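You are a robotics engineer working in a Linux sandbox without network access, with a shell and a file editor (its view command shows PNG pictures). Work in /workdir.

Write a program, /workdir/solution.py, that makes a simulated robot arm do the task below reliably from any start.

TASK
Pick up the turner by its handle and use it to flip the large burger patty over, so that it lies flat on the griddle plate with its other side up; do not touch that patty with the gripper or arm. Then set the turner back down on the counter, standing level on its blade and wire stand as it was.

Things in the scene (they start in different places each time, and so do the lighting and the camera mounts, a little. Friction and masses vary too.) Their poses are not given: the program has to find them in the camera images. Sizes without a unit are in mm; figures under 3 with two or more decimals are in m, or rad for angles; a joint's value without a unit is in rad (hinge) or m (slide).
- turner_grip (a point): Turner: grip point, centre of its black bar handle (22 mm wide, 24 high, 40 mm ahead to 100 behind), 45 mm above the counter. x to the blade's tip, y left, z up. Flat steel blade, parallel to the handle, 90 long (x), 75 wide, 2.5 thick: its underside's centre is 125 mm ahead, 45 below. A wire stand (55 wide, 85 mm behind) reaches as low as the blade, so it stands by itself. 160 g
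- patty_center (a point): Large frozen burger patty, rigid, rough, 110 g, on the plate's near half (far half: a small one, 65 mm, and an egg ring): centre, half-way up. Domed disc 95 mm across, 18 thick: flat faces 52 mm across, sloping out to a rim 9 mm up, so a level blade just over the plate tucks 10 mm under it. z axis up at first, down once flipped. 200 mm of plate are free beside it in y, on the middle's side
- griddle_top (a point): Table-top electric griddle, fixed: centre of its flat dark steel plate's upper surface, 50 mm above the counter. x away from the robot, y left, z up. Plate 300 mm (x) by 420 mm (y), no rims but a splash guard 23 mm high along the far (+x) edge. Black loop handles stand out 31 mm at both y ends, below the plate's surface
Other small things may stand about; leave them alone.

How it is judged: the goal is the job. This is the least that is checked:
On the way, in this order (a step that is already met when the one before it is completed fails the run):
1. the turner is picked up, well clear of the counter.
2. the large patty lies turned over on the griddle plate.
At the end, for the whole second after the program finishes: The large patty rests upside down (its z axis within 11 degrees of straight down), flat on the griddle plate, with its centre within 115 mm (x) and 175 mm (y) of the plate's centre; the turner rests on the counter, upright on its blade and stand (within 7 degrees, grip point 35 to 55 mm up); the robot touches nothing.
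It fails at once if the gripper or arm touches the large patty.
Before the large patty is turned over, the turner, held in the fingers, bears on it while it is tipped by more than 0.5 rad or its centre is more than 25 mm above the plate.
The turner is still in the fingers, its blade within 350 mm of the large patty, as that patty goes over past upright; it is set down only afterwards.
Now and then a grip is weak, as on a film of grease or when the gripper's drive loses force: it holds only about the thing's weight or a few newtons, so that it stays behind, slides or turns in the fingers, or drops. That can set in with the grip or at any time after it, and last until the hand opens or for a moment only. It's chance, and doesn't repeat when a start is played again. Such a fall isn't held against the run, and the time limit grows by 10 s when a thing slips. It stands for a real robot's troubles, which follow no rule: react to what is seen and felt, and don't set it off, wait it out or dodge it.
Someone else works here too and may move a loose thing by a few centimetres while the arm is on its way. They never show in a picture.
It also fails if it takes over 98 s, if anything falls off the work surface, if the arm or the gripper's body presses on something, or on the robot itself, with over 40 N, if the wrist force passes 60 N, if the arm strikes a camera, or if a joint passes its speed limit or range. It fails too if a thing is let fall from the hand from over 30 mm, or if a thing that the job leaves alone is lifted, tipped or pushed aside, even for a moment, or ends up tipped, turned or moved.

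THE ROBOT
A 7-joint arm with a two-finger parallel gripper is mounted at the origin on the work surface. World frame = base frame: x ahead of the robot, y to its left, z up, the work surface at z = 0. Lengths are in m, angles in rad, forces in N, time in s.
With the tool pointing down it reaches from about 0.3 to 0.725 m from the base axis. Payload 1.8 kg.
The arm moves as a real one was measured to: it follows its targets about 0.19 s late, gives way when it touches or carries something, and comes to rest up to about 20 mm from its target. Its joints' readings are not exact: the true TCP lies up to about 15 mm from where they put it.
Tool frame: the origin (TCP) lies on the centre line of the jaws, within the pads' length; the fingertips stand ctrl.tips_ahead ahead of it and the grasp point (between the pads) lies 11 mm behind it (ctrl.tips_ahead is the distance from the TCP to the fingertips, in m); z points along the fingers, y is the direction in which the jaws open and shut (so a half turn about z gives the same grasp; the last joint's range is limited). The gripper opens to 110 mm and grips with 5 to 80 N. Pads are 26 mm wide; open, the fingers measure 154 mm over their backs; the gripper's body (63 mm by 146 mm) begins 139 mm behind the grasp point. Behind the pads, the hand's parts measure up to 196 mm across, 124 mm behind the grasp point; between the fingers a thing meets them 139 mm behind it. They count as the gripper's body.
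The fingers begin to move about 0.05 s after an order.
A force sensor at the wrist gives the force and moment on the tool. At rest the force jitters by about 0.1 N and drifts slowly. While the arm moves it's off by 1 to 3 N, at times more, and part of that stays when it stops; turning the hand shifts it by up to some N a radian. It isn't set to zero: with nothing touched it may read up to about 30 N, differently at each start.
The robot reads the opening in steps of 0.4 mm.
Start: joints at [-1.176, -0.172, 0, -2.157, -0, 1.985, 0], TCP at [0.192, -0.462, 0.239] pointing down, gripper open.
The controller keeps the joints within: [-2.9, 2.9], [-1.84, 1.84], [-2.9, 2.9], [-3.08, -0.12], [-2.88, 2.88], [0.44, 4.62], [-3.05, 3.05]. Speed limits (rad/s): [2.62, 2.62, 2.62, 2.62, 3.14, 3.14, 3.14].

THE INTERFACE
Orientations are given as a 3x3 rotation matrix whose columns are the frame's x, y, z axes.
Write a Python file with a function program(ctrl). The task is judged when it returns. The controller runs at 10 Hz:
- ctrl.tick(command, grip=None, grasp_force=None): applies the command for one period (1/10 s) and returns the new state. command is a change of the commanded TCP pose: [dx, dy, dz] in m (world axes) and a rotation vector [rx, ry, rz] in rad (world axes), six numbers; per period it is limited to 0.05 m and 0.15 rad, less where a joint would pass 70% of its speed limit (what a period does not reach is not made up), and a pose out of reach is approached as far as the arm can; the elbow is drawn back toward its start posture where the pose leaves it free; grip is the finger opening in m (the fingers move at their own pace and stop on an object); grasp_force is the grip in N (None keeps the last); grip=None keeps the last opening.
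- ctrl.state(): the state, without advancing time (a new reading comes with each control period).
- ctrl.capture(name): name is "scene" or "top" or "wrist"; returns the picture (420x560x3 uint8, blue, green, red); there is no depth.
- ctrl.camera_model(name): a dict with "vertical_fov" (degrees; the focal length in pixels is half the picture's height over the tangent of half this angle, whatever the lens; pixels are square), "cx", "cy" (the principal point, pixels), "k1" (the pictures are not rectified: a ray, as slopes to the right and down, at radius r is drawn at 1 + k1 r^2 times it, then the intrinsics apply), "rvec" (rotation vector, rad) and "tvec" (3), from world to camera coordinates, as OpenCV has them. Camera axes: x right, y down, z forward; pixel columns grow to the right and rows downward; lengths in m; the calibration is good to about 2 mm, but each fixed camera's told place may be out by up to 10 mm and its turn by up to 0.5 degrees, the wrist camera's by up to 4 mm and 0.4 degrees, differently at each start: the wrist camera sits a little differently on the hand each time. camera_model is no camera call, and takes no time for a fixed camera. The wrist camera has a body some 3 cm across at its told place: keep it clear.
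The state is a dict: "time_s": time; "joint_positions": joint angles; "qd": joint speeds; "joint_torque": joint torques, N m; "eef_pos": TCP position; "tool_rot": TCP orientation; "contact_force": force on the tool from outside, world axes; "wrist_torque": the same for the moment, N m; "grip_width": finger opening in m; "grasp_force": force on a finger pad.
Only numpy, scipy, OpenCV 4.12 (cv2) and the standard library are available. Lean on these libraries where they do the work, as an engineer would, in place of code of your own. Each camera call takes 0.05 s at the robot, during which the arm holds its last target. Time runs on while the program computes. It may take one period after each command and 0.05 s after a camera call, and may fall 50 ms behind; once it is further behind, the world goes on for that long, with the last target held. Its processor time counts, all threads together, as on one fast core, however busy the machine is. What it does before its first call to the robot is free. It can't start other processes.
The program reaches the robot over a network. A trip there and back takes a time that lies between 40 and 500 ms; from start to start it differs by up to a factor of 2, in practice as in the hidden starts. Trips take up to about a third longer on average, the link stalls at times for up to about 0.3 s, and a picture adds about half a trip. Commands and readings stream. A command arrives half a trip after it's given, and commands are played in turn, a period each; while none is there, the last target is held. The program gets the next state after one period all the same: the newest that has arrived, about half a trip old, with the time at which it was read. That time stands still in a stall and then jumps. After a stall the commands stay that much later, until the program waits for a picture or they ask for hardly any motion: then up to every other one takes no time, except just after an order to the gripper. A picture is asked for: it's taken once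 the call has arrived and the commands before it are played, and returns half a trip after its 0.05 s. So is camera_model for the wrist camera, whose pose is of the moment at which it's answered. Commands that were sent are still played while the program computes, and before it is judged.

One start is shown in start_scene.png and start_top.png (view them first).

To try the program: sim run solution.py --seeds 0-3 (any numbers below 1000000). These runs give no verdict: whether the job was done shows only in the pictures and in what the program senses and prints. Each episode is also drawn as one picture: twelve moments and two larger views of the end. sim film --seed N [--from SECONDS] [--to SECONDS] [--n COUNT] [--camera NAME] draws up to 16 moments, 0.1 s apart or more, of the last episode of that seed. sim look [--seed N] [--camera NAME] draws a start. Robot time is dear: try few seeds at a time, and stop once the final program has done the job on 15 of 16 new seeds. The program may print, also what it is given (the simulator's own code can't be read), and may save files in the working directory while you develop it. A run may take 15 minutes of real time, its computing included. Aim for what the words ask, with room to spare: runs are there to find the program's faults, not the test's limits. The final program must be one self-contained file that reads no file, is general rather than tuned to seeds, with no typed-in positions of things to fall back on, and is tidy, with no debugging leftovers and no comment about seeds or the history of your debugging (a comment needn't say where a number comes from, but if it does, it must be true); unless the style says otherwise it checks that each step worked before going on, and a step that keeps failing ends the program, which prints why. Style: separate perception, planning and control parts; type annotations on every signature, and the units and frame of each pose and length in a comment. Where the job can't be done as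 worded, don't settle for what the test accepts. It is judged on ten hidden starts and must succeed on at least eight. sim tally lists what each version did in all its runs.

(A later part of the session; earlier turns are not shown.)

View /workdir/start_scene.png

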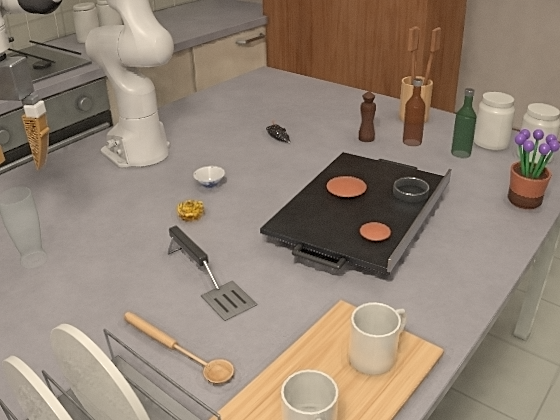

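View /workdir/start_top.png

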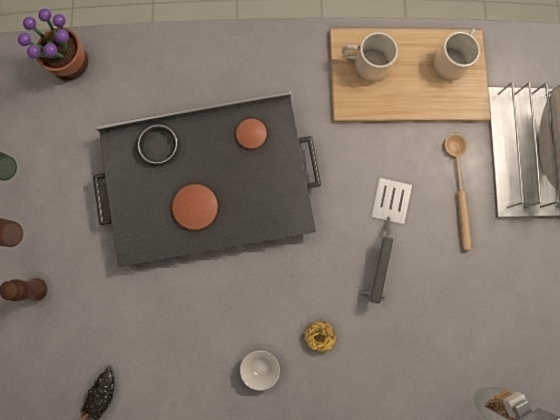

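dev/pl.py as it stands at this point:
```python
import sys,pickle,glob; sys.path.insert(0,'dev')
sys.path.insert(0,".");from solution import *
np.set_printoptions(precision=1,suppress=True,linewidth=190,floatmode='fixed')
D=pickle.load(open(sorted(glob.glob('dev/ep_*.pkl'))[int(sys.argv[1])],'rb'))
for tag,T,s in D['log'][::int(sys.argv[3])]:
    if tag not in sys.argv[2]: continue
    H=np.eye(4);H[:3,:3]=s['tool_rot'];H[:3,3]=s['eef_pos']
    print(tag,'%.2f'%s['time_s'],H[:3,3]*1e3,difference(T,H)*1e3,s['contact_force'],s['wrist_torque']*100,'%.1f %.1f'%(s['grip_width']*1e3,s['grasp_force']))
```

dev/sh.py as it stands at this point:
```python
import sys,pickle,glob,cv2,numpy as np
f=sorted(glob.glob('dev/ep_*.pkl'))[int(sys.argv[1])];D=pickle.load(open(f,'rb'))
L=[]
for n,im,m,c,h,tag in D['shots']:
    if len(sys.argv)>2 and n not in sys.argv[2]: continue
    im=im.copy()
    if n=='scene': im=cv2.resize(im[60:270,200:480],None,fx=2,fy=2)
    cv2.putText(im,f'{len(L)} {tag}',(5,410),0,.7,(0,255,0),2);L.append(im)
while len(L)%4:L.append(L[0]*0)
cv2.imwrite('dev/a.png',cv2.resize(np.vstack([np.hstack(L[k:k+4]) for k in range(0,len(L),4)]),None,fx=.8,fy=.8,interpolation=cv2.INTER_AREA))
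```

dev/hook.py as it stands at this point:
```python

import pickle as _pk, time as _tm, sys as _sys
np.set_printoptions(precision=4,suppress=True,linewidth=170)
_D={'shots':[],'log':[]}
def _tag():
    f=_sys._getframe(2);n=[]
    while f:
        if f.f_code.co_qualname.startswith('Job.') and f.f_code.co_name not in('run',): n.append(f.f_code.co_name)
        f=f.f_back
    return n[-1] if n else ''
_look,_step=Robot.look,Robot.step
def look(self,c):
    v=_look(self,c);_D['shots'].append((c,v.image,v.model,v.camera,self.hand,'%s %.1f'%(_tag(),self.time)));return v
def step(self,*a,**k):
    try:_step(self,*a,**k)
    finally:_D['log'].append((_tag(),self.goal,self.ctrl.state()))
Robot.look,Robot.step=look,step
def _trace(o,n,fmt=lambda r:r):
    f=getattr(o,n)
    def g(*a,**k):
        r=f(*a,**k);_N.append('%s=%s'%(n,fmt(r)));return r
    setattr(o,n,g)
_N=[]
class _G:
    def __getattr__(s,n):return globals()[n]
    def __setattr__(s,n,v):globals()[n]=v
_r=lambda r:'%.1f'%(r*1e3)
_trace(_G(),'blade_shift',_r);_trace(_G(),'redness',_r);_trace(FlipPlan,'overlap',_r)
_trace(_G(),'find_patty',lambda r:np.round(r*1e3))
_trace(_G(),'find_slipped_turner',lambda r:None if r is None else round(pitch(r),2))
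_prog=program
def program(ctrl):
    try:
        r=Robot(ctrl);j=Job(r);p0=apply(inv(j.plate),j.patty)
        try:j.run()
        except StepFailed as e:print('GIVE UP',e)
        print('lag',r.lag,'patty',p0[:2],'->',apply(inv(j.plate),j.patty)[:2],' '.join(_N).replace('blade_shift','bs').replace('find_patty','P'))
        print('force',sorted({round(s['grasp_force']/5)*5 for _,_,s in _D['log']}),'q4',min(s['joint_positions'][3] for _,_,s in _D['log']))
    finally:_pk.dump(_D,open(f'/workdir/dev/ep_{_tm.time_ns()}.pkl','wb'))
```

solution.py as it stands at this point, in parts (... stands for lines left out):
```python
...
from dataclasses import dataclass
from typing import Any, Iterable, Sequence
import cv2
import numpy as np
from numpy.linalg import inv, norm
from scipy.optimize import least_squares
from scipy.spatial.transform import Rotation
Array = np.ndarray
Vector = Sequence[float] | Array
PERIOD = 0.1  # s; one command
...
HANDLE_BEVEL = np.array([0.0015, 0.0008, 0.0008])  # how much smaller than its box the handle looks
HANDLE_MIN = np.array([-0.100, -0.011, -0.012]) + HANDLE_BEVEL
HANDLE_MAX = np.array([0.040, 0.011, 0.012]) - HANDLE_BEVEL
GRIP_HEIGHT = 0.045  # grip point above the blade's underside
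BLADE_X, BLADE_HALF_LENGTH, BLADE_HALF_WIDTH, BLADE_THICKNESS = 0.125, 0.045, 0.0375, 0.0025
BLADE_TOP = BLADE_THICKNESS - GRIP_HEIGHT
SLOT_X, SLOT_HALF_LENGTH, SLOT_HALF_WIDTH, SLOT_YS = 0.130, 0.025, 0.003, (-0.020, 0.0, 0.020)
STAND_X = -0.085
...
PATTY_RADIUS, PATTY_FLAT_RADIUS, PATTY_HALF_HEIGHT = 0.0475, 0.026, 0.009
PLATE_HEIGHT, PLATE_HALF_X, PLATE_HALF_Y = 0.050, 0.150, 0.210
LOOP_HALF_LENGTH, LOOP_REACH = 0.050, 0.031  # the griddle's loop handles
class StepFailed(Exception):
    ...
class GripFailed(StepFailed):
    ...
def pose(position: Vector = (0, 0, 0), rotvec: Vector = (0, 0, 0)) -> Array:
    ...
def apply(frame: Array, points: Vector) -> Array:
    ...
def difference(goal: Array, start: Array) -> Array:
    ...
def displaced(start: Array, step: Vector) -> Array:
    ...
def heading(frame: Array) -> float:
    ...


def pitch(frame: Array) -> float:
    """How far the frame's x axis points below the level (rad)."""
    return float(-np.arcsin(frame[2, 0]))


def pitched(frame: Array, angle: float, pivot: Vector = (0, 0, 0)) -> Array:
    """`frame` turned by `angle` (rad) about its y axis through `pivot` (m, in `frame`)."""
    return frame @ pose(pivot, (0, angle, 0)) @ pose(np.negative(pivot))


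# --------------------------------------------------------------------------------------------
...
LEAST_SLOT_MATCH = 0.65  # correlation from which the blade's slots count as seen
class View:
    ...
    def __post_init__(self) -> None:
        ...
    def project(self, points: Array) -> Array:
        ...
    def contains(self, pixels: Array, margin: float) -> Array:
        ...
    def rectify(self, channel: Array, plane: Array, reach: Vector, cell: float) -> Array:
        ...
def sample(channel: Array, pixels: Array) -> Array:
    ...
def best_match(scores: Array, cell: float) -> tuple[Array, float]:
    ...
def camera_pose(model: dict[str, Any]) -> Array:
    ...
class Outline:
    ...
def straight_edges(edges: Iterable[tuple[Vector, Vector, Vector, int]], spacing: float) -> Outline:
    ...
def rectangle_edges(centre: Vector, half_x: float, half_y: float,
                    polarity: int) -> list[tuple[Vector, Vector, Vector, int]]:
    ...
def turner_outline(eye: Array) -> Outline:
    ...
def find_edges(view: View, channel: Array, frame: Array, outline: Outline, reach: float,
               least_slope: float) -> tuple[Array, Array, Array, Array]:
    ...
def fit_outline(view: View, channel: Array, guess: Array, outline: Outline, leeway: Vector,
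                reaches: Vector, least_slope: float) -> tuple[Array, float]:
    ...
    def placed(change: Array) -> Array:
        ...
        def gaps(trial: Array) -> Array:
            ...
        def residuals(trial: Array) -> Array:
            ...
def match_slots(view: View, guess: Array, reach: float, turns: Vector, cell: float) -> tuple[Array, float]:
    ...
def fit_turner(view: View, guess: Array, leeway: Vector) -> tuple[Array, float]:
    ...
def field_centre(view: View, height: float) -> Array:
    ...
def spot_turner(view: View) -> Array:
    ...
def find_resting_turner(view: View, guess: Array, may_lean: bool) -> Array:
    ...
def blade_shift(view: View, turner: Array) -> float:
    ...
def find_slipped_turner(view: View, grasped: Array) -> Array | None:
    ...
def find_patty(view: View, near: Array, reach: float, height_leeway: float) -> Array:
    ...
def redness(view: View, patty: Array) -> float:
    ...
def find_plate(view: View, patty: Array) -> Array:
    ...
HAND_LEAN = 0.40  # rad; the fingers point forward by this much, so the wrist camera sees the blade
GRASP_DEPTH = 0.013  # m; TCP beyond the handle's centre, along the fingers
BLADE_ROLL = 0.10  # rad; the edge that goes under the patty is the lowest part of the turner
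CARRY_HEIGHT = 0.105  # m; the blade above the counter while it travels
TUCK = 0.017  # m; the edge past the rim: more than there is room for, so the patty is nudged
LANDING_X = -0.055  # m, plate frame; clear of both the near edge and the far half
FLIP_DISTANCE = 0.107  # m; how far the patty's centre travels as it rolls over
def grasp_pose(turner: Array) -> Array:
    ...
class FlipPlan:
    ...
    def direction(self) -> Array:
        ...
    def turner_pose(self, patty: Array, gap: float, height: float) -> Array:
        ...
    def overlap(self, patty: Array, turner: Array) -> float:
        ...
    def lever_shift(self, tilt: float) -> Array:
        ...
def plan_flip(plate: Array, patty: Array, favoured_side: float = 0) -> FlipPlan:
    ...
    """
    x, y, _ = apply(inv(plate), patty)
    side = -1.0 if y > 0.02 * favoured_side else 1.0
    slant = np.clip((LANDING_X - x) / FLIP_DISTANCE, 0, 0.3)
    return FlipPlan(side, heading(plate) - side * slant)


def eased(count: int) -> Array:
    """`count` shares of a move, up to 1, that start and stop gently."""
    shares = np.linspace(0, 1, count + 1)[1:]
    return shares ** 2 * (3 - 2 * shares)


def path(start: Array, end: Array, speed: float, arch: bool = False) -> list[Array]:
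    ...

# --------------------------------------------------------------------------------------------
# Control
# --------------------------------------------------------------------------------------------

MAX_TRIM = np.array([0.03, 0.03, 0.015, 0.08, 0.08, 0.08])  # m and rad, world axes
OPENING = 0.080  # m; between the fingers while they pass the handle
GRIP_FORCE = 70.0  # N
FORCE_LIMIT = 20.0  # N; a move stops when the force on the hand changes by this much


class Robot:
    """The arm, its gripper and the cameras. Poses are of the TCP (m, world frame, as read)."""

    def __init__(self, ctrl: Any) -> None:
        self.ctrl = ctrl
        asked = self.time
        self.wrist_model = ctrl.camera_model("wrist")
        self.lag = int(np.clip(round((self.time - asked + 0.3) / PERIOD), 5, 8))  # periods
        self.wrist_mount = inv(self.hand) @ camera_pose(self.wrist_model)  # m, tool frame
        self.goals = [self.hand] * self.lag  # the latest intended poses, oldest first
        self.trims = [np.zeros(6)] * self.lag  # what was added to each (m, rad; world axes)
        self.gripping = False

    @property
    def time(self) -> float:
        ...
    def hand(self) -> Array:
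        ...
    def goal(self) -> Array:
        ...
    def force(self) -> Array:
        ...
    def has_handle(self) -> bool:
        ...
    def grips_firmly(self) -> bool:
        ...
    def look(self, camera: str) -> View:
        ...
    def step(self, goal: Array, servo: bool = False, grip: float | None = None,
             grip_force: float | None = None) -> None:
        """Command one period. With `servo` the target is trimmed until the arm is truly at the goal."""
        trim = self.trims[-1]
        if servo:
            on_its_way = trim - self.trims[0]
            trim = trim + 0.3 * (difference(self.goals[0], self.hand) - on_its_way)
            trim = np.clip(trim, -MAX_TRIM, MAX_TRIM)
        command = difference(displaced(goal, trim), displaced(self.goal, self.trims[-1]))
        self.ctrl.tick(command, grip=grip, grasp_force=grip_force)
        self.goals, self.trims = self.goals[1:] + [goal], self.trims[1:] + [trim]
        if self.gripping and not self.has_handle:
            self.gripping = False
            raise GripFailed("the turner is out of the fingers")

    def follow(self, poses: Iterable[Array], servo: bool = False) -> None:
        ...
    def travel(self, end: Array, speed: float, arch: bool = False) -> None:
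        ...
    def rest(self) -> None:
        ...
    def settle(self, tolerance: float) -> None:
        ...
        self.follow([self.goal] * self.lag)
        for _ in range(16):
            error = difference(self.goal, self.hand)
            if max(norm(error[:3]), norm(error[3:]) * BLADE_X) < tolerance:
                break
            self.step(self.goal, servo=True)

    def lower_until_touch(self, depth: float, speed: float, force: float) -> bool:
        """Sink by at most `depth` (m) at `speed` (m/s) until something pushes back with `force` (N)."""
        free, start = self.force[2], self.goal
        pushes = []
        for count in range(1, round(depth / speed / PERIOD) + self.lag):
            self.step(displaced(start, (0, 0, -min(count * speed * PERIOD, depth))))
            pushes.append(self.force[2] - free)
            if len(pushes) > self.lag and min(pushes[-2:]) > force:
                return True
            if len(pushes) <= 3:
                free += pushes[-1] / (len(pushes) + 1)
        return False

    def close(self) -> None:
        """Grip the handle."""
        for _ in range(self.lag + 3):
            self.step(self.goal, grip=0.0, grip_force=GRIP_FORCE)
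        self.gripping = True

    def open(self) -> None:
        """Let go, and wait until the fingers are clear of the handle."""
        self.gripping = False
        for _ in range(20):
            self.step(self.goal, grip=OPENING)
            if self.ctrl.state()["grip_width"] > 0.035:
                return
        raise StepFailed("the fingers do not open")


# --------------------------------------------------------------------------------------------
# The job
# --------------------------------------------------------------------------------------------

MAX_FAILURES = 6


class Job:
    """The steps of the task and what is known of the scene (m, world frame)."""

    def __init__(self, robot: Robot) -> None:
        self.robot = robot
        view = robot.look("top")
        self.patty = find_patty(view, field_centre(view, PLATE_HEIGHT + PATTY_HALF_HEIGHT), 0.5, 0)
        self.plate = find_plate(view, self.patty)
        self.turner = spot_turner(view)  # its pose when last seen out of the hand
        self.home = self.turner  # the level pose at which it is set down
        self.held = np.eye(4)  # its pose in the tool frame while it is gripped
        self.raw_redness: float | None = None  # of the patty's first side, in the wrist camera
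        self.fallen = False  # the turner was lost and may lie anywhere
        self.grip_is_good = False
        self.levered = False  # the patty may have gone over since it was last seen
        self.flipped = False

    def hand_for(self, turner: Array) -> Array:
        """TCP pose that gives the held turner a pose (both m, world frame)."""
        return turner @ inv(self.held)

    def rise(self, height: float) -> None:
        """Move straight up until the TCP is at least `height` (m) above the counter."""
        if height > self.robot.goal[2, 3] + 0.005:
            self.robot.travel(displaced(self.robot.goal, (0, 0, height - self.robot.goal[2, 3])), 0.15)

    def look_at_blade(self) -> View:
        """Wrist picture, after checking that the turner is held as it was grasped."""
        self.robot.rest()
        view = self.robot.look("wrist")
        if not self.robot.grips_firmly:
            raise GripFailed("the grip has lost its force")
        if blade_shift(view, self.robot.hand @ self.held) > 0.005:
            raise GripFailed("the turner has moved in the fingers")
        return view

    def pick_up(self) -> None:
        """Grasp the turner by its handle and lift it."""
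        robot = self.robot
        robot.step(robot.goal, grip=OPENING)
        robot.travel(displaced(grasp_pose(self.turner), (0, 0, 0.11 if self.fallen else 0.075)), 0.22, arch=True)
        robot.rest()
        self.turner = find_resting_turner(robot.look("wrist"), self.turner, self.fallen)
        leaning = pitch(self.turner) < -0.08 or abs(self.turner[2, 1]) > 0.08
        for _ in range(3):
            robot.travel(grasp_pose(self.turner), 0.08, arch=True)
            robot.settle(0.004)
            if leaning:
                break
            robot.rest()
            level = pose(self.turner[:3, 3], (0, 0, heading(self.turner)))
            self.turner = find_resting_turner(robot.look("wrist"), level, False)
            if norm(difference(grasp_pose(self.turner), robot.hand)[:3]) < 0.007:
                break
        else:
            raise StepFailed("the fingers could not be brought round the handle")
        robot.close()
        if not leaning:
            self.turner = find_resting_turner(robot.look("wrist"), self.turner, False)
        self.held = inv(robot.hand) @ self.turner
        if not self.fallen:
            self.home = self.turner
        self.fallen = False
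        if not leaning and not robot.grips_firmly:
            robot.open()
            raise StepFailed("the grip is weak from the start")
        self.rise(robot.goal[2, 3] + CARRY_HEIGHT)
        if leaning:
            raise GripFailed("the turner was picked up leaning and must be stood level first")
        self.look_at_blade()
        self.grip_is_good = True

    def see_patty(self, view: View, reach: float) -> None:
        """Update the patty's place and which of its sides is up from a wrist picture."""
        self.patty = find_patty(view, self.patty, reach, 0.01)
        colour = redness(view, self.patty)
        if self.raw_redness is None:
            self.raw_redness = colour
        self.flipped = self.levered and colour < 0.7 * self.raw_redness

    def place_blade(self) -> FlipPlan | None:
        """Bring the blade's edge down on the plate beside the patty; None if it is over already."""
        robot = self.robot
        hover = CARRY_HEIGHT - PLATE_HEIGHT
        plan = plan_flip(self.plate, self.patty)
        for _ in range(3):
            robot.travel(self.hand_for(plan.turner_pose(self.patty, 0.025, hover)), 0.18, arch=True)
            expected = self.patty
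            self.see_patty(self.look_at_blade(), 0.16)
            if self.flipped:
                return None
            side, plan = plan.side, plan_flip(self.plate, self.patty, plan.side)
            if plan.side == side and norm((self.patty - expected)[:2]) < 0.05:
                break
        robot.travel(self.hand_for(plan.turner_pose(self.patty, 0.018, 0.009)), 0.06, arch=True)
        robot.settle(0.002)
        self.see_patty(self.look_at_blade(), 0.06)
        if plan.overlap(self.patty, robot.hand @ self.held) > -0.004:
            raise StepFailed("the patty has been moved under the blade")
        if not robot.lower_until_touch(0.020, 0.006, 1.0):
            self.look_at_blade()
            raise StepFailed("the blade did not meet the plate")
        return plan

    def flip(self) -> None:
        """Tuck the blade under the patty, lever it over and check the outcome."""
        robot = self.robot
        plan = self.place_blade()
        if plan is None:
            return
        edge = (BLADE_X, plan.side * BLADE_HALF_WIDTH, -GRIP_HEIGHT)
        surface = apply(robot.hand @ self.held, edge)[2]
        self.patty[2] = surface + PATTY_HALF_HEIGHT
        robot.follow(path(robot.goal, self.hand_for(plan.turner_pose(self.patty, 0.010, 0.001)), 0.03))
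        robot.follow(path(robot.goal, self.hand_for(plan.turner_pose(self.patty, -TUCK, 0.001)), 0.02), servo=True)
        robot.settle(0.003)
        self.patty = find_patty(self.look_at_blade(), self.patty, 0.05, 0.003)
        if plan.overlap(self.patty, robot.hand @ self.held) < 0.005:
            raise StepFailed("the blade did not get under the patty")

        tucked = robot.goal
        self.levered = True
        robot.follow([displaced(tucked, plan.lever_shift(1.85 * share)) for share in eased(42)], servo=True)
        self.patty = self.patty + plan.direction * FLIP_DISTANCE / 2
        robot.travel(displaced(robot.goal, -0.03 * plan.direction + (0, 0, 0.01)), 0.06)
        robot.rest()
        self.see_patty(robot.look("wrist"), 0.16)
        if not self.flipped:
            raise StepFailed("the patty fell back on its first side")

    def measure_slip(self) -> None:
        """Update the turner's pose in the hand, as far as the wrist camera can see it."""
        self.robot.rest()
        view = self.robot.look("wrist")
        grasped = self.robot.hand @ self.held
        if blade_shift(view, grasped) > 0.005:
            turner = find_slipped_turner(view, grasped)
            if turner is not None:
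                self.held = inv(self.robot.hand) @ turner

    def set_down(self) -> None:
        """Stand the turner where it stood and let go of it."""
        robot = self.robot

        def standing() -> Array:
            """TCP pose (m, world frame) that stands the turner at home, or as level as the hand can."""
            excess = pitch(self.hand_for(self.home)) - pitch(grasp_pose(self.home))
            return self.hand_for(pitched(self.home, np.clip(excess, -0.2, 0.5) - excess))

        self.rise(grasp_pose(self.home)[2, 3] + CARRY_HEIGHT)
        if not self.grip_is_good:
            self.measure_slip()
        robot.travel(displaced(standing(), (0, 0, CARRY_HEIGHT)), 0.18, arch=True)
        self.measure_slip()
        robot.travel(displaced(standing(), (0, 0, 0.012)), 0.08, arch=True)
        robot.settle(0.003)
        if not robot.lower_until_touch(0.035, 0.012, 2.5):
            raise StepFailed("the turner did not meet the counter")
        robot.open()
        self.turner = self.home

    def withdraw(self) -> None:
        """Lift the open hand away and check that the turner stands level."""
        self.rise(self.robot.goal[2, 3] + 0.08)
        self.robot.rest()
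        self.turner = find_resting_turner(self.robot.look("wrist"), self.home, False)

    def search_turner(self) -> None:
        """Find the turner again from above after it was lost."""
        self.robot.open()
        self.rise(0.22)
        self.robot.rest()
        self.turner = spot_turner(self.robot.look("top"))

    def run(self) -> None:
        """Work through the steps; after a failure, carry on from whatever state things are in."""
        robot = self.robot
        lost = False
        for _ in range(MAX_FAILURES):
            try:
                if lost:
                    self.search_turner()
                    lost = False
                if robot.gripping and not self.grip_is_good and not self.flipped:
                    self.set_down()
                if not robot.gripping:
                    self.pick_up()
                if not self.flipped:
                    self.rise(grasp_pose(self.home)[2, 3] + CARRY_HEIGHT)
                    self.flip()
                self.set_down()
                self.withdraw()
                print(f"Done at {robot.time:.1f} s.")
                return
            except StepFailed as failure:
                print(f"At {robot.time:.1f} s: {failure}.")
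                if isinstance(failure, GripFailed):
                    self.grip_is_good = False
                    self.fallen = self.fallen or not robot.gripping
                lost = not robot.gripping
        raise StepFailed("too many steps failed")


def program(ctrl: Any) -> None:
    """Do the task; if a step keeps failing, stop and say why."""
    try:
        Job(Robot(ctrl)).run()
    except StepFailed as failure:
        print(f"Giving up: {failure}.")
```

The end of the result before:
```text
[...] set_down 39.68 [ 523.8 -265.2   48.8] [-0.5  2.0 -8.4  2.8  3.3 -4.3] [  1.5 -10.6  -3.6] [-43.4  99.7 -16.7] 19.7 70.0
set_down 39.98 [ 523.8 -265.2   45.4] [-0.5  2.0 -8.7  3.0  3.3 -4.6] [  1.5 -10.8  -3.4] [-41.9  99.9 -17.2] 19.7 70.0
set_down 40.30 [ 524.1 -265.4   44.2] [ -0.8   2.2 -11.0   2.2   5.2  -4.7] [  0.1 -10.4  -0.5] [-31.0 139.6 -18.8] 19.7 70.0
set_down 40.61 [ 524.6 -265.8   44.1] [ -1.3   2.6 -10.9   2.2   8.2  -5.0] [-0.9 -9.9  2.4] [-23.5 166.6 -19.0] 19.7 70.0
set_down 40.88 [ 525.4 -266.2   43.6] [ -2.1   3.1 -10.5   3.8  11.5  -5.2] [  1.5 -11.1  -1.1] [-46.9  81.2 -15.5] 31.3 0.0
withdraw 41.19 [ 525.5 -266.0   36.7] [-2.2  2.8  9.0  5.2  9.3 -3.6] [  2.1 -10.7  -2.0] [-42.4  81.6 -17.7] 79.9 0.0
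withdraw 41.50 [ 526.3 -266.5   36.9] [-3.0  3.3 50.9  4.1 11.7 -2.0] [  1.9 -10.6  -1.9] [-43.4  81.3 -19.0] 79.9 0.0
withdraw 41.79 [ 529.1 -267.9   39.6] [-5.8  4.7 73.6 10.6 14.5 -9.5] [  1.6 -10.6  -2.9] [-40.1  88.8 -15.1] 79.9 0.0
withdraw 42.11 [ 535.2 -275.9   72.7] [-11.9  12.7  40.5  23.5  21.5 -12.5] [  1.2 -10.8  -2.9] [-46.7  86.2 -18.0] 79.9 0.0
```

```bash
cd /workdir; python3 - <<'E'
s=open('solution.py').read()
def rep(a,b):
    global s
    assert s.count(a)==1,a
    s=s.replace(a,b)
rep('''def eased(''','''def set_down_pose(home: Array, held: Array) -> Array:
    """TCP pose that stands the turner at `home` (both m, world frame), as level as the hand can.

    `held` is the turner's pose in the tool frame (m).
    """
    excess = pitch(home @ inv(held)) - pitch(grasp_pose(home))
    return pitched(home, np.clip(excess, -0.4, 0.5) - excess) @ inv(held)


def droop(turner: Array) -> float:
    """How much lower (m) blade or stand reach than if the turner (m, world frame) were level."""
    ends = apply(turner, [(x, 0, -GRIP_HEIGHT) for x in (BLADE_X + BLADE_HALF_LENGTH, STAND_X)])
    return max(0.0, turner[2, 3] - GRIP_HEIGHT - ends[:, 2].min())


def eased(''')
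rep('''        self.gripping = False

    @property
    def time''','''        self.start = self.hand
        self.gripping = False

    @property
    def time''')
rep('''            trim = np.clip(trim, -MAX_TRIM, MAX_TRIM)
''','''            trim = np.clip(trim, -MAX_TRIM, MAX_TRIM)
        elif norm(difference(goal, self.goal)[:2]) > 0.01:
            trim = 0.8 * trim  # a trim holds only near the place where it was found
''')
i=s.index("    def lower_until_touch");j=s.index("    def open(self)")
s=s[:i]+'''    def lower_until_touch(self, depth: float, speed: float, push: float) -> bool:
        """Sink by at most `depth` (m) at `speed` (m/s) until something pushes back with `push` (N)."""
        start, forces = self.goal, []
        for count in range(1, round(depth / speed / PERIOD) + self.lag):
            self.step(displaced(start, (0, 0, -min(count * speed * PERIOD, depth))))
            forces.append(self.force[2])
            if count > self.lag and min(forces[-2:]) - np.median(forces[:-2]) > push:
                return True
        return False

    def squeeze(self, force: float) -> None:
        """Grip the handle with `force` (N)."""
        for _ in range(self.lag + 3):
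            self.step(self.goal, grip=0.0, grip_force=force)
        self.gripping = True

'''+s[j:]
i=s.index("MAX_FAILURES = 6")
s=s[:i]+'''MAX_FAILURES = 6
MAX_BLADE_SHIFT = 0.005  # m; a blade that has moved more than this in the hand has slipped
PATTY_BOUNDS = np.array([0.115, 0.175])  # m, plate frame; where the patty's centre has to end


class Job:
    """The steps of the task and what is known of the scene (m, world frame)."""

    def __init__(self, robot: Robot) -> None:
        self.robot = robot
        view = robot.look("top")
        self.patty = find_patty(view, field_centre(view, PLATE_HEIGHT + PATTY_HALF_HEIGHT), 0.5, 0)
        self.plate = find_plate(view, self.patty)
        self.turner: Array | None = spot_turner(view)  # where it rests; None if that is not known
        self.home = self.turner  # the level pose at which it is set down
        self.held = np.eye(4)  # its pose in the tool frame while it is gripped
        self.fallen = False  # it got out of the fingers and may lean on something
        self.grip_is_good = False
        self.raw_redness: float | None = None  # of the patty's first side, in the wrist camera
        self.levered = False  # the patty has been levered, so it may be over
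        self.flipped = False

    def hand_for(self, turner: Array) -> Array:
        """TCP pose that gives the held turner a pose (both m, world frame)."""
        return turner @ inv(self.held)

    def rise(self, extra: float = 0) -> None:
        """Move straight up to the carrying height, plus `extra` (m)."""
        lift = grasp_pose(self.home)[2, 3] + CARRY_HEIGHT + extra - self.robot.goal[2, 3]
        if lift > 0.005:
            self.robot.travel(displaced(self.robot.goal, (0, 0, lift)), 0.15)

    def look(self) -> View:
        """Wrist picture with the arm at rest."""
        self.robot.rest()
        return self.robot.look("wrist")

    def look_at_blade(self) -> View:
        """Wrist picture, after checking that the turner is held as it was grasped."""
        view = self.look()
        if not self.robot.grips_firmly:
            raise GripFailed("the grip has lost its force")
        if blade_shift(view, self.robot.hand @ self.held) > MAX_BLADE_SHIFT:
            raise GripFailed("the turner has moved in the fingers")
        return view

    def search_turner(self) -> Array:
        """Rough pose (m, world frame) of a lost turner, from above with the hand out of the way."""
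        self.robot.open()
        self.rise(0.06)
        self.robot.rest()
        try:
            return spot_turner(self.robot.look("top"))
        except StepFailed:
            self.robot.travel(self.robot.start, 0.22, arch=True)
            self.robot.rest()
            return spot_turner(self.robot.look("top"))

    def reach_handle(self, turner: Array) -> Array:
        """Bring the open fingers round the handle; takes and returns the turner's pose (m, world frame)."""
        robot = self.robot
        robot.step(robot.goal, grip=OPENING)
        if norm(difference(grasp_pose(turner), robot.goal)[:3]) > 0.03:
            above = displaced(grasp_pose(turner), (0, 0, 0.11 if self.fallen else 0.075))
            robot.travel(above, 0.22, arch=True)
            turner = find_resting_turner(self.look(), turner, self.fallen)
        for _ in range(3):
            if is_level(turner):
                turner = pose(turner[:3, 3], (0, 0, heading(turner)))
            robot.travel(grasp_pose(turner), 0.08, arch=True)
            robot.settle(0.004)
            if not is_level(turner):
                return turner  # its blade is beyond the picture's edge from here
            turner = find_resting_turner(self.look(), turner, False)
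            if norm(difference(grasp_pose(turner), robot.hand)[:3]) < 0.007:
                return turner
        raise StepFailed("the fingers could not be brought round the handle")

    def pick_up(self) -> None:
        """Grasp the turner by its handle and lift it."""
        robot = self.robot
        turner, self.turner = self.search_turner() if self.turner is None else self.turner, None
        turner = self.reach_handle(turner)
        self.grip_is_good = False
        robot.squeeze(GRIP_FORCE)
        self.held = inv(robot.hand) @ turner
        fallen, self.fallen = self.fallen, False
        if not is_level(turner):
            self.rise(0.03)
            return
        turner = find_resting_turner(robot.look("wrist"), turner, False)
        self.held = inv(robot.hand) @ turner
        if not fallen:
            self.home = turner
        if not robot.grips_firmly:
            robot.open()
            self.turner, self.fallen = turner, fallen
            raise StepFailed("the grip is weak from the start")
        self.rise()
        self.look_at_blade()
        self.grip_is_good = True

    def see_patty(self, view: View, reach: float) -> None:
        """Update the patty's place, sought within `reach` (m), and which of its sides is up."""
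        self.patty = find_patty(view, self.patty, reach, 0.01)
        colour = redness(view, self.patty)
        if self.raw_redness is None:
            self.raw_redness = colour
        self.flipped = self.levered and colour < 0.7 * self.raw_redness

    def hover_beside_patty(self) -> FlipPlan:
        """Carry the blade to the patty's side and find the patty again from there."""
        self.rise()
        self.patty[2] = self.home[2, 3] - GRIP_HEIGHT + PLATE_HEIGHT + PATTY_HALF_HEIGHT
        plan = plan_flip(self.plate, self.patty)
        for _ in range(3):
            side, expected = plan.side, self.patty
            beside = plan.turner_pose(self.patty, 0.022, CARRY_HEIGHT - PLATE_HEIGHT)
            self.robot.travel(self.hand_for(beside), 0.18, arch=True)
            self.see_patty(self.look_at_blade(), 0.16)
            plan = plan_flip(self.plate, self.patty, side)
            if self.flipped or (plan.side == side and norm((self.patty - expected)[:2]) < 0.02):
                return plan
        raise StepFailed("the patty does not stay in its place")

    def touch_plate(self, plan: FlipPlan) -> None:
        """Lower the blade's edge onto the plate, which gives the plate's height by touch."""
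        robot = self.robot
        robot.travel(self.hand_for(plan.turner_pose(self.patty, 0.022, 0.009)), 0.06, arch=True)
        robot.settle(0.002)
        self.see_patty(self.look_at_blade(), 0.06)
        if not -0.06 < plan.overlap(self.patty, robot.hand @ self.held) < -0.004:
            raise StepFailed("the patty is no longer beside the blade")
        if not robot.lower_until_touch(0.020, 0.006, 1.0):
            self.look_at_blade()
            raise GripFailed("the blade gave way instead of bearing on the plate")
        edge = apply(robot.hand @ self.held, (BLADE_X, plan.side * BLADE_HALF_WIDTH, -GRIP_HEIGHT))
        self.patty[2] = edge[2] + PATTY_HALF_HEIGHT

    def tuck(self, plan: FlipPlan) -> None:
        """Slide the blade's edge under the patty's rim; if that fails, draw it out again."""
        robot = self.robot
        before, under = (self.hand_for(plan.turner_pose(self.patty, gap, 0.001)) for gap in (0.012, -TUCK))
        robot.travel(before, 0.03)
        robot.follow(path(before, under, 0.02), servo=True)
        robot.settle(0.003)
        try:
            self.patty = find_patty(self.look_at_blade(), self.patty, 0.05, 0.003)
            if plan.overlap(self.patty, robot.hand @ self.held) < 0.005:
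                raise StepFailed("the blade did not get under the patty")
        except StepFailed:
            if robot.gripping:
                robot.travel(before, 0.05)
            raise

    def lever(self, plan: FlipPlan) -> None:
        """Tip the patty past upright, then check that its browned side is up."""
        robot = self.robot
        tucked = robot.goal
        self.levered = True
        self.patty = self.patty + plan.direction * FLIP_DISTANCE / 2
        robot.follow([displaced(tucked, plan.lever_shift(1.85 * share)) for share in eased(42)], servo=True)
        robot.travel(displaced(robot.goal, -0.03 * plan.direction + (0, 0, 0.01)), 0.06)
        self.see_patty(self.look(), 0.16)
        if not self.flipped:
            self.look_at_blade()
            raise StepFailed("the patty fell back on its first side")

    def flip(self) -> None:
        """Turn the patty over, unless it proves to be over already."""
        plan = self.hover_beside_patty()
        if not self.flipped:
            self.touch_plate(plan)
            self.tuck(plan)
            self.lever(plan)

    def measure_hold(self) -> bool:
        """Update the turner's pose in the hand; False if the wrist camera cannot make it out."""
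        view = self.look()
        turner = self.robot.hand @ self.held
        if blade_shift(view, turner) > MAX_BLADE_SHIFT:
            turner = find_slipped_turner(view, turner)
        if turner is not None:
            self.held = inv(self.robot.hand) @ turner
        return turner is not None

    def set_down(self) -> None:
        """Stand the turner where it stood and let go of it."""
        robot = self.robot
        self.rise()
        spare = 0.0  # m of added height for a turner that hangs low
        if not self.grip_is_good:
            spare = droop(robot.hand @ self.held) if self.measure_hold() else 0.05
            self.rise(spare)
        robot.travel(displaced(set_down_pose(self.home, self.held), (0, 0, CARRY_HEIGHT + spare)), 0.18, arch=True)
        seen = self.measure_hold()
        standing = set_down_pose(self.home, self.held)
        clearance = 0.010 + droop(standing @ self.held) if seen else 0.08
        robot.travel(displaced(standing, (0, 0, clearance)), 0.08, arch=True)
        robot.settle(0.003)
        robot.lower_until_touch(clearance + 0.010, max(0.010, clearance / 3), 1.5 if seen else 2.5)
        if robot.hand[2, 3] > standing[2, 3] + 0.008:
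            robot.squeeze(LOOSE_GRIP_FORCE)  # one end is down: let it swivel level
            robot.travel(standing, 0.03)
            robot.rest()
        robot.open()
        self.turner = self.home

    def withdraw(self) -> None:
        """Lift the open hand away and check that the turner stands level."""
        self.rise()
        self.turner, self.fallen = None, True
        if not is_level(find_resting_turner(self.look(), self.home, True)):
            raise StepFailed("the turner does not stand level")

    def advance(self) -> None:
        """Do what is left of the job, from whatever state things are in."""
        while not (self.robot.gripping and (self.grip_is_good or self.flipped)):
            if self.robot.gripping:
                self.set_down()  # in order to grasp it afresh
            self.pick_up()
        if not self.flipped:
            self.flip()
        self.set_down()
        self.withdraw()

    def run(self) -> None:
        """Do the job, taking it up again after each failed step."""
        for _ in range(MAX_FAILURES):
            try:
                self.advance()
                break
            except StepFailed as failure:
                print(f"At {self.robot.time:.1f} s: {failure}.")
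                if isinstance(failure, GripFailed):
                    self.grip_is_good = False
                    if not self.robot.gripping:
                        self.turner, self.fallen = None, True
        else:
            if self.robot.gripping:
                self.set_down()
                self.rise()
            raise StepFailed("too many steps failed")
        if np.any(np.abs(apply(inv(self.plate), self.patty)[:2]) > PATTY_BOUNDS):
            raise StepFailed("the patty is over, but it landed too near the plate's edge")


def program(ctrl: Any) -> None:
    """Do the task; if a step keeps failing, stop and say why."""
    try:
        robot = Robot(ctrl)
        Job(robot).run()
        print(f"Done at {robot.time:.1f} s: the patty is turned over and the turner stands on the counter.")
    except StepFailed as failure:
        print(f"Giving up: {failure}.")
'''
rep("GRIP_FORCE = 70.0  # N\n","GRIP_FORCE, LOOSE_GRIP_FORCE = 70.0, 10.0  # N\n")
rep('''def pitched(''','''def is_level(frame: Array) -> bool:
    """Whether the frame's z axis is within about 5 degrees of straight up."""
    return bool(frame[2, 2] > np.cos(0.09))


def pitched(''')
open('solution.py','w').write(s)
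E
sed -i "s/        try:j.run()/        try:j.run();print('DONE %.1f'%r.time)/" dev/hook.py
cat solution.py dev/hook.py > dev/x.py && sim run dev/x.py --seeds 8-15 | grep -v drawn
```

```text
seed 8: ran (48.09 s, 0.53 s of it while the program computed)
  peaks (forces smoothed over 0.04 s; joint_speed as a share of its limit): {'wrist_N': 5.63, 'joint_speed': 0.23}; upsets: ['turner was moved 16 mm at 4.2 s']
  printed:
    DONE 46.6
    lag 6 patty [-0.066 -0.009] -> [-0.0485  0.0984] P=[607.  89.  59.] bs=1.0 bs=1.0 P=[614.  89.  72.] redness=159.8 bs=1.0 P=[613.  92.  73.] redness=157.2 overlap=-24.8 bs=1.0 P=[611.  98.  73.] overlap=11.3 P=[614. 197.  74.] redness=79.4 bs=1.0
    force [0, 10, 70] q4 -2.8016121436270667
seed 9: ran (45.09 s, 0.54 s of it while the program computed)
  peaks (forces smoothed over 0.04 s; joint_speed as a share of its limit): {'wrist_N': 4.51, 'joint_speed': 0.23}; upsets: ['turner was moved 22 mm at 3.8 s']
  printed:
    DONE 43.7
    lag 5 patty [-0.057  0.084] -> [-0.0476 -0.0261] P=[654. 183.  59.] bs=0.0 bs=1.0 P=[650. 178.  73.] redness=175.5 bs=1.0 P=[649. 181.  74.] redness=173.1 overlap=-18.9 bs=1.0 P=[648. 176.  74.] overlap=16.5 P=[675.  75.  75.] redness=78.1 bs=0.0
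    force [0, 70] q4 -2.68456133916507
seed 10: ran (46.76 s, 0.53 s of it while the program computed)
  peaks (forces smoothed over 0.04 s; joint_speed as a share of its limit): {'wrist_N': 5.45, 'joint_speed': 0.45}
  printed:
    DONE 45.2
    lag 5 patty [-0.063 -0.072] -> [-0.0536  0.0349] P=[641.  34.  59.] bs=1.0 bs=1.0 P=[649.  27.  70.] redness=213.0 bs=1.0 P=[648.  36.  70.] redness=214.5 overlap=-27.1 bs=1.0 P=[647.  41.  70.] overlap=15.8 P=[665. 138.  71.] redness=93.1 bs=1.0
    force [0, 15, 70] q4 -2.7337914840508386
seed 11: ran (48.78 s, 0.57 s of it while the program computed)
  peaks (forces smoothed over 0.04 s; joint_speed as a share of its limit): {'wrist_N': 3.89, 'joint_speed': 0.29}
  printed:
    At 9.8 s: the grip is weak from the start.
    DONE 47.4
    lag 5 patty [-0.075 -0.066] -> [-0.0542  0.0385] P=[599.  89.  59.] bs=1.0 bs=1.0 P=[616.  84.  70.] redness=165.0 bs=1.0 P=[616.  87.  70.] redness=142.4 overlap=-22.9 bs=1.0 P=[615.  91.  69.] overlap=16.2 P=[626. 192.  70.] redness=58.8 bs=1.0
    force [0, 5, 15, 70] q4 -2.834888123092412
seed 12: ran (45.06 s, 0.47 s of it while the program computed)
  peaks (forces smoothed over 0.04 s; joint_speed as a share of its limit): {'wrist_N': 3.18, 'joint_speed': 0.25}
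  printed:
    DONE 43.6
    lag 5 patty [-0.054 -0.054] -> [-0.0258  0.0444] P=[606. 116.  59.] bs=3.0 bs=3.0 P=[614. 109.  77.] redness=161.7 bs=3.0 P=[613. 113.  76.] redness=164.2 overlap=-22.8 bs=3.0 P=[613. 119.  76.] overlap=15.4 P=[648. 210.  78.] redness=49.1 bs=4.0
    force [0, 15, 70] q4 -2.811052474978337
seed 13: ran (50.01 s, 0.53 s of it while the program computed)
  peaks (forces smoothed over 0.04 s; joint_speed as a share of its limit): {'wrist_N': 3.71, 'joint_speed': 0.25}; upsets: ['turner was moved 32 mm at 3.3 s']
  printed:
    DONE 48.5
    lag 5 patty [-0.069  0.093] -> [-0.0538 -0.0207] P=[653. 252.  59.] bs=0.0 bs=0.0 P=[650. 246.  74.] redness=160.2 bs=0.0 P=[648. 247.  74.] redness=157.0 overlap=-20.3 bs=0.0 P=[650. 238.  74.] overlap=9.9 P=[659. 137.  76.] redness=84.6 bs=1.4
    force [0, 20, 70] q4 -2.6697593035780995
seed 14: ran (63.71 s, 0.52 s of it while the program computed)
  peaks (forces smoothed over 0.04 s; joint_speed as a share of its limit): {'wrist_N': 4.43, 'joint_speed': 0.24}
  printed:
    At 29.4 s: the blade did not get under the patty.
    DONE 62.2
    lag 5 patty [-0.06   0.009] -> [-0.076   0.0958] P=[644. 119.  59.] bs=0.0 bs=0.0 P=[653. 107.  73.] redness=169.7 bs=0.0 P=[652. 111.  72.] redness=175.1 overlap=-20.7 bs=0.0 P=[650.  98.  73.] overlap=3.0 bs=0.0 P=[653.  96.  74.] redness=176.4 bs=0.0 P=[652.  97.  74.] redness=176.5 overlap=-21.6 bs=0.0 P=[649. 102.  74.] overlap=10.6 P=[616. 203.  73.] redness=48.8 bs=0.0
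    force [0, 20, 70] q4 -2.707273517397208
seed 15: ran (86.49 s, 0.54 s of it while the program computed)
  peaks (forces smoothed over 0.04 s; joint_speed as a share of its limit): {'wrist_N': 2.82, 'joint_speed': 0.46}
  printed:
    At 10.9 s: the grip is weak from the start.
    At 29.6 s: the blade gave way instead of bearing on the plate.
    DONE 85.0
    lag 5 patty [-0.063 -0.069] -> [-0.0598  0.038 ] P=[627.  91.  59.] bs=0.0 bs=0.0 P=[636.  87.  76.] redness=199.4 bs=0.0 P=[635.  92.  74.] redness=200.5 overlap=-23.5 bs=1.0 bs=0.0 bs=0.0 bs=0.0 bs=0.0 P=[636.  87.  74.] redness=200.9 bs=0.0 P=[635.  91.  74.] redness=200.9 overlap=-23.6 bs=1.4 P=[635.  93.  73.] overlap=15.8 P=[650. 196.  74.] redness=62.7 bs=0.0
    force [0, 15, 35, 70] q4 -2.767925678927184
8 run
```

```bash
cd /workdir; echo S14; python3 dev/pl.py -2 flip 2 | awk '$2>17 && $2<30'; echo S15;  python3 dev/pl.py -1 flip,pick_up 2 | awk '($2>20 && $2<30)||($2>8&&$2<15)';  python3 dev/sh.py -2 wrist; cp dev/a.png dev/b.png; python3 dev/sh.py -4 wrist
```

View /workdir/dev/b.png

```text
S14
S15
```

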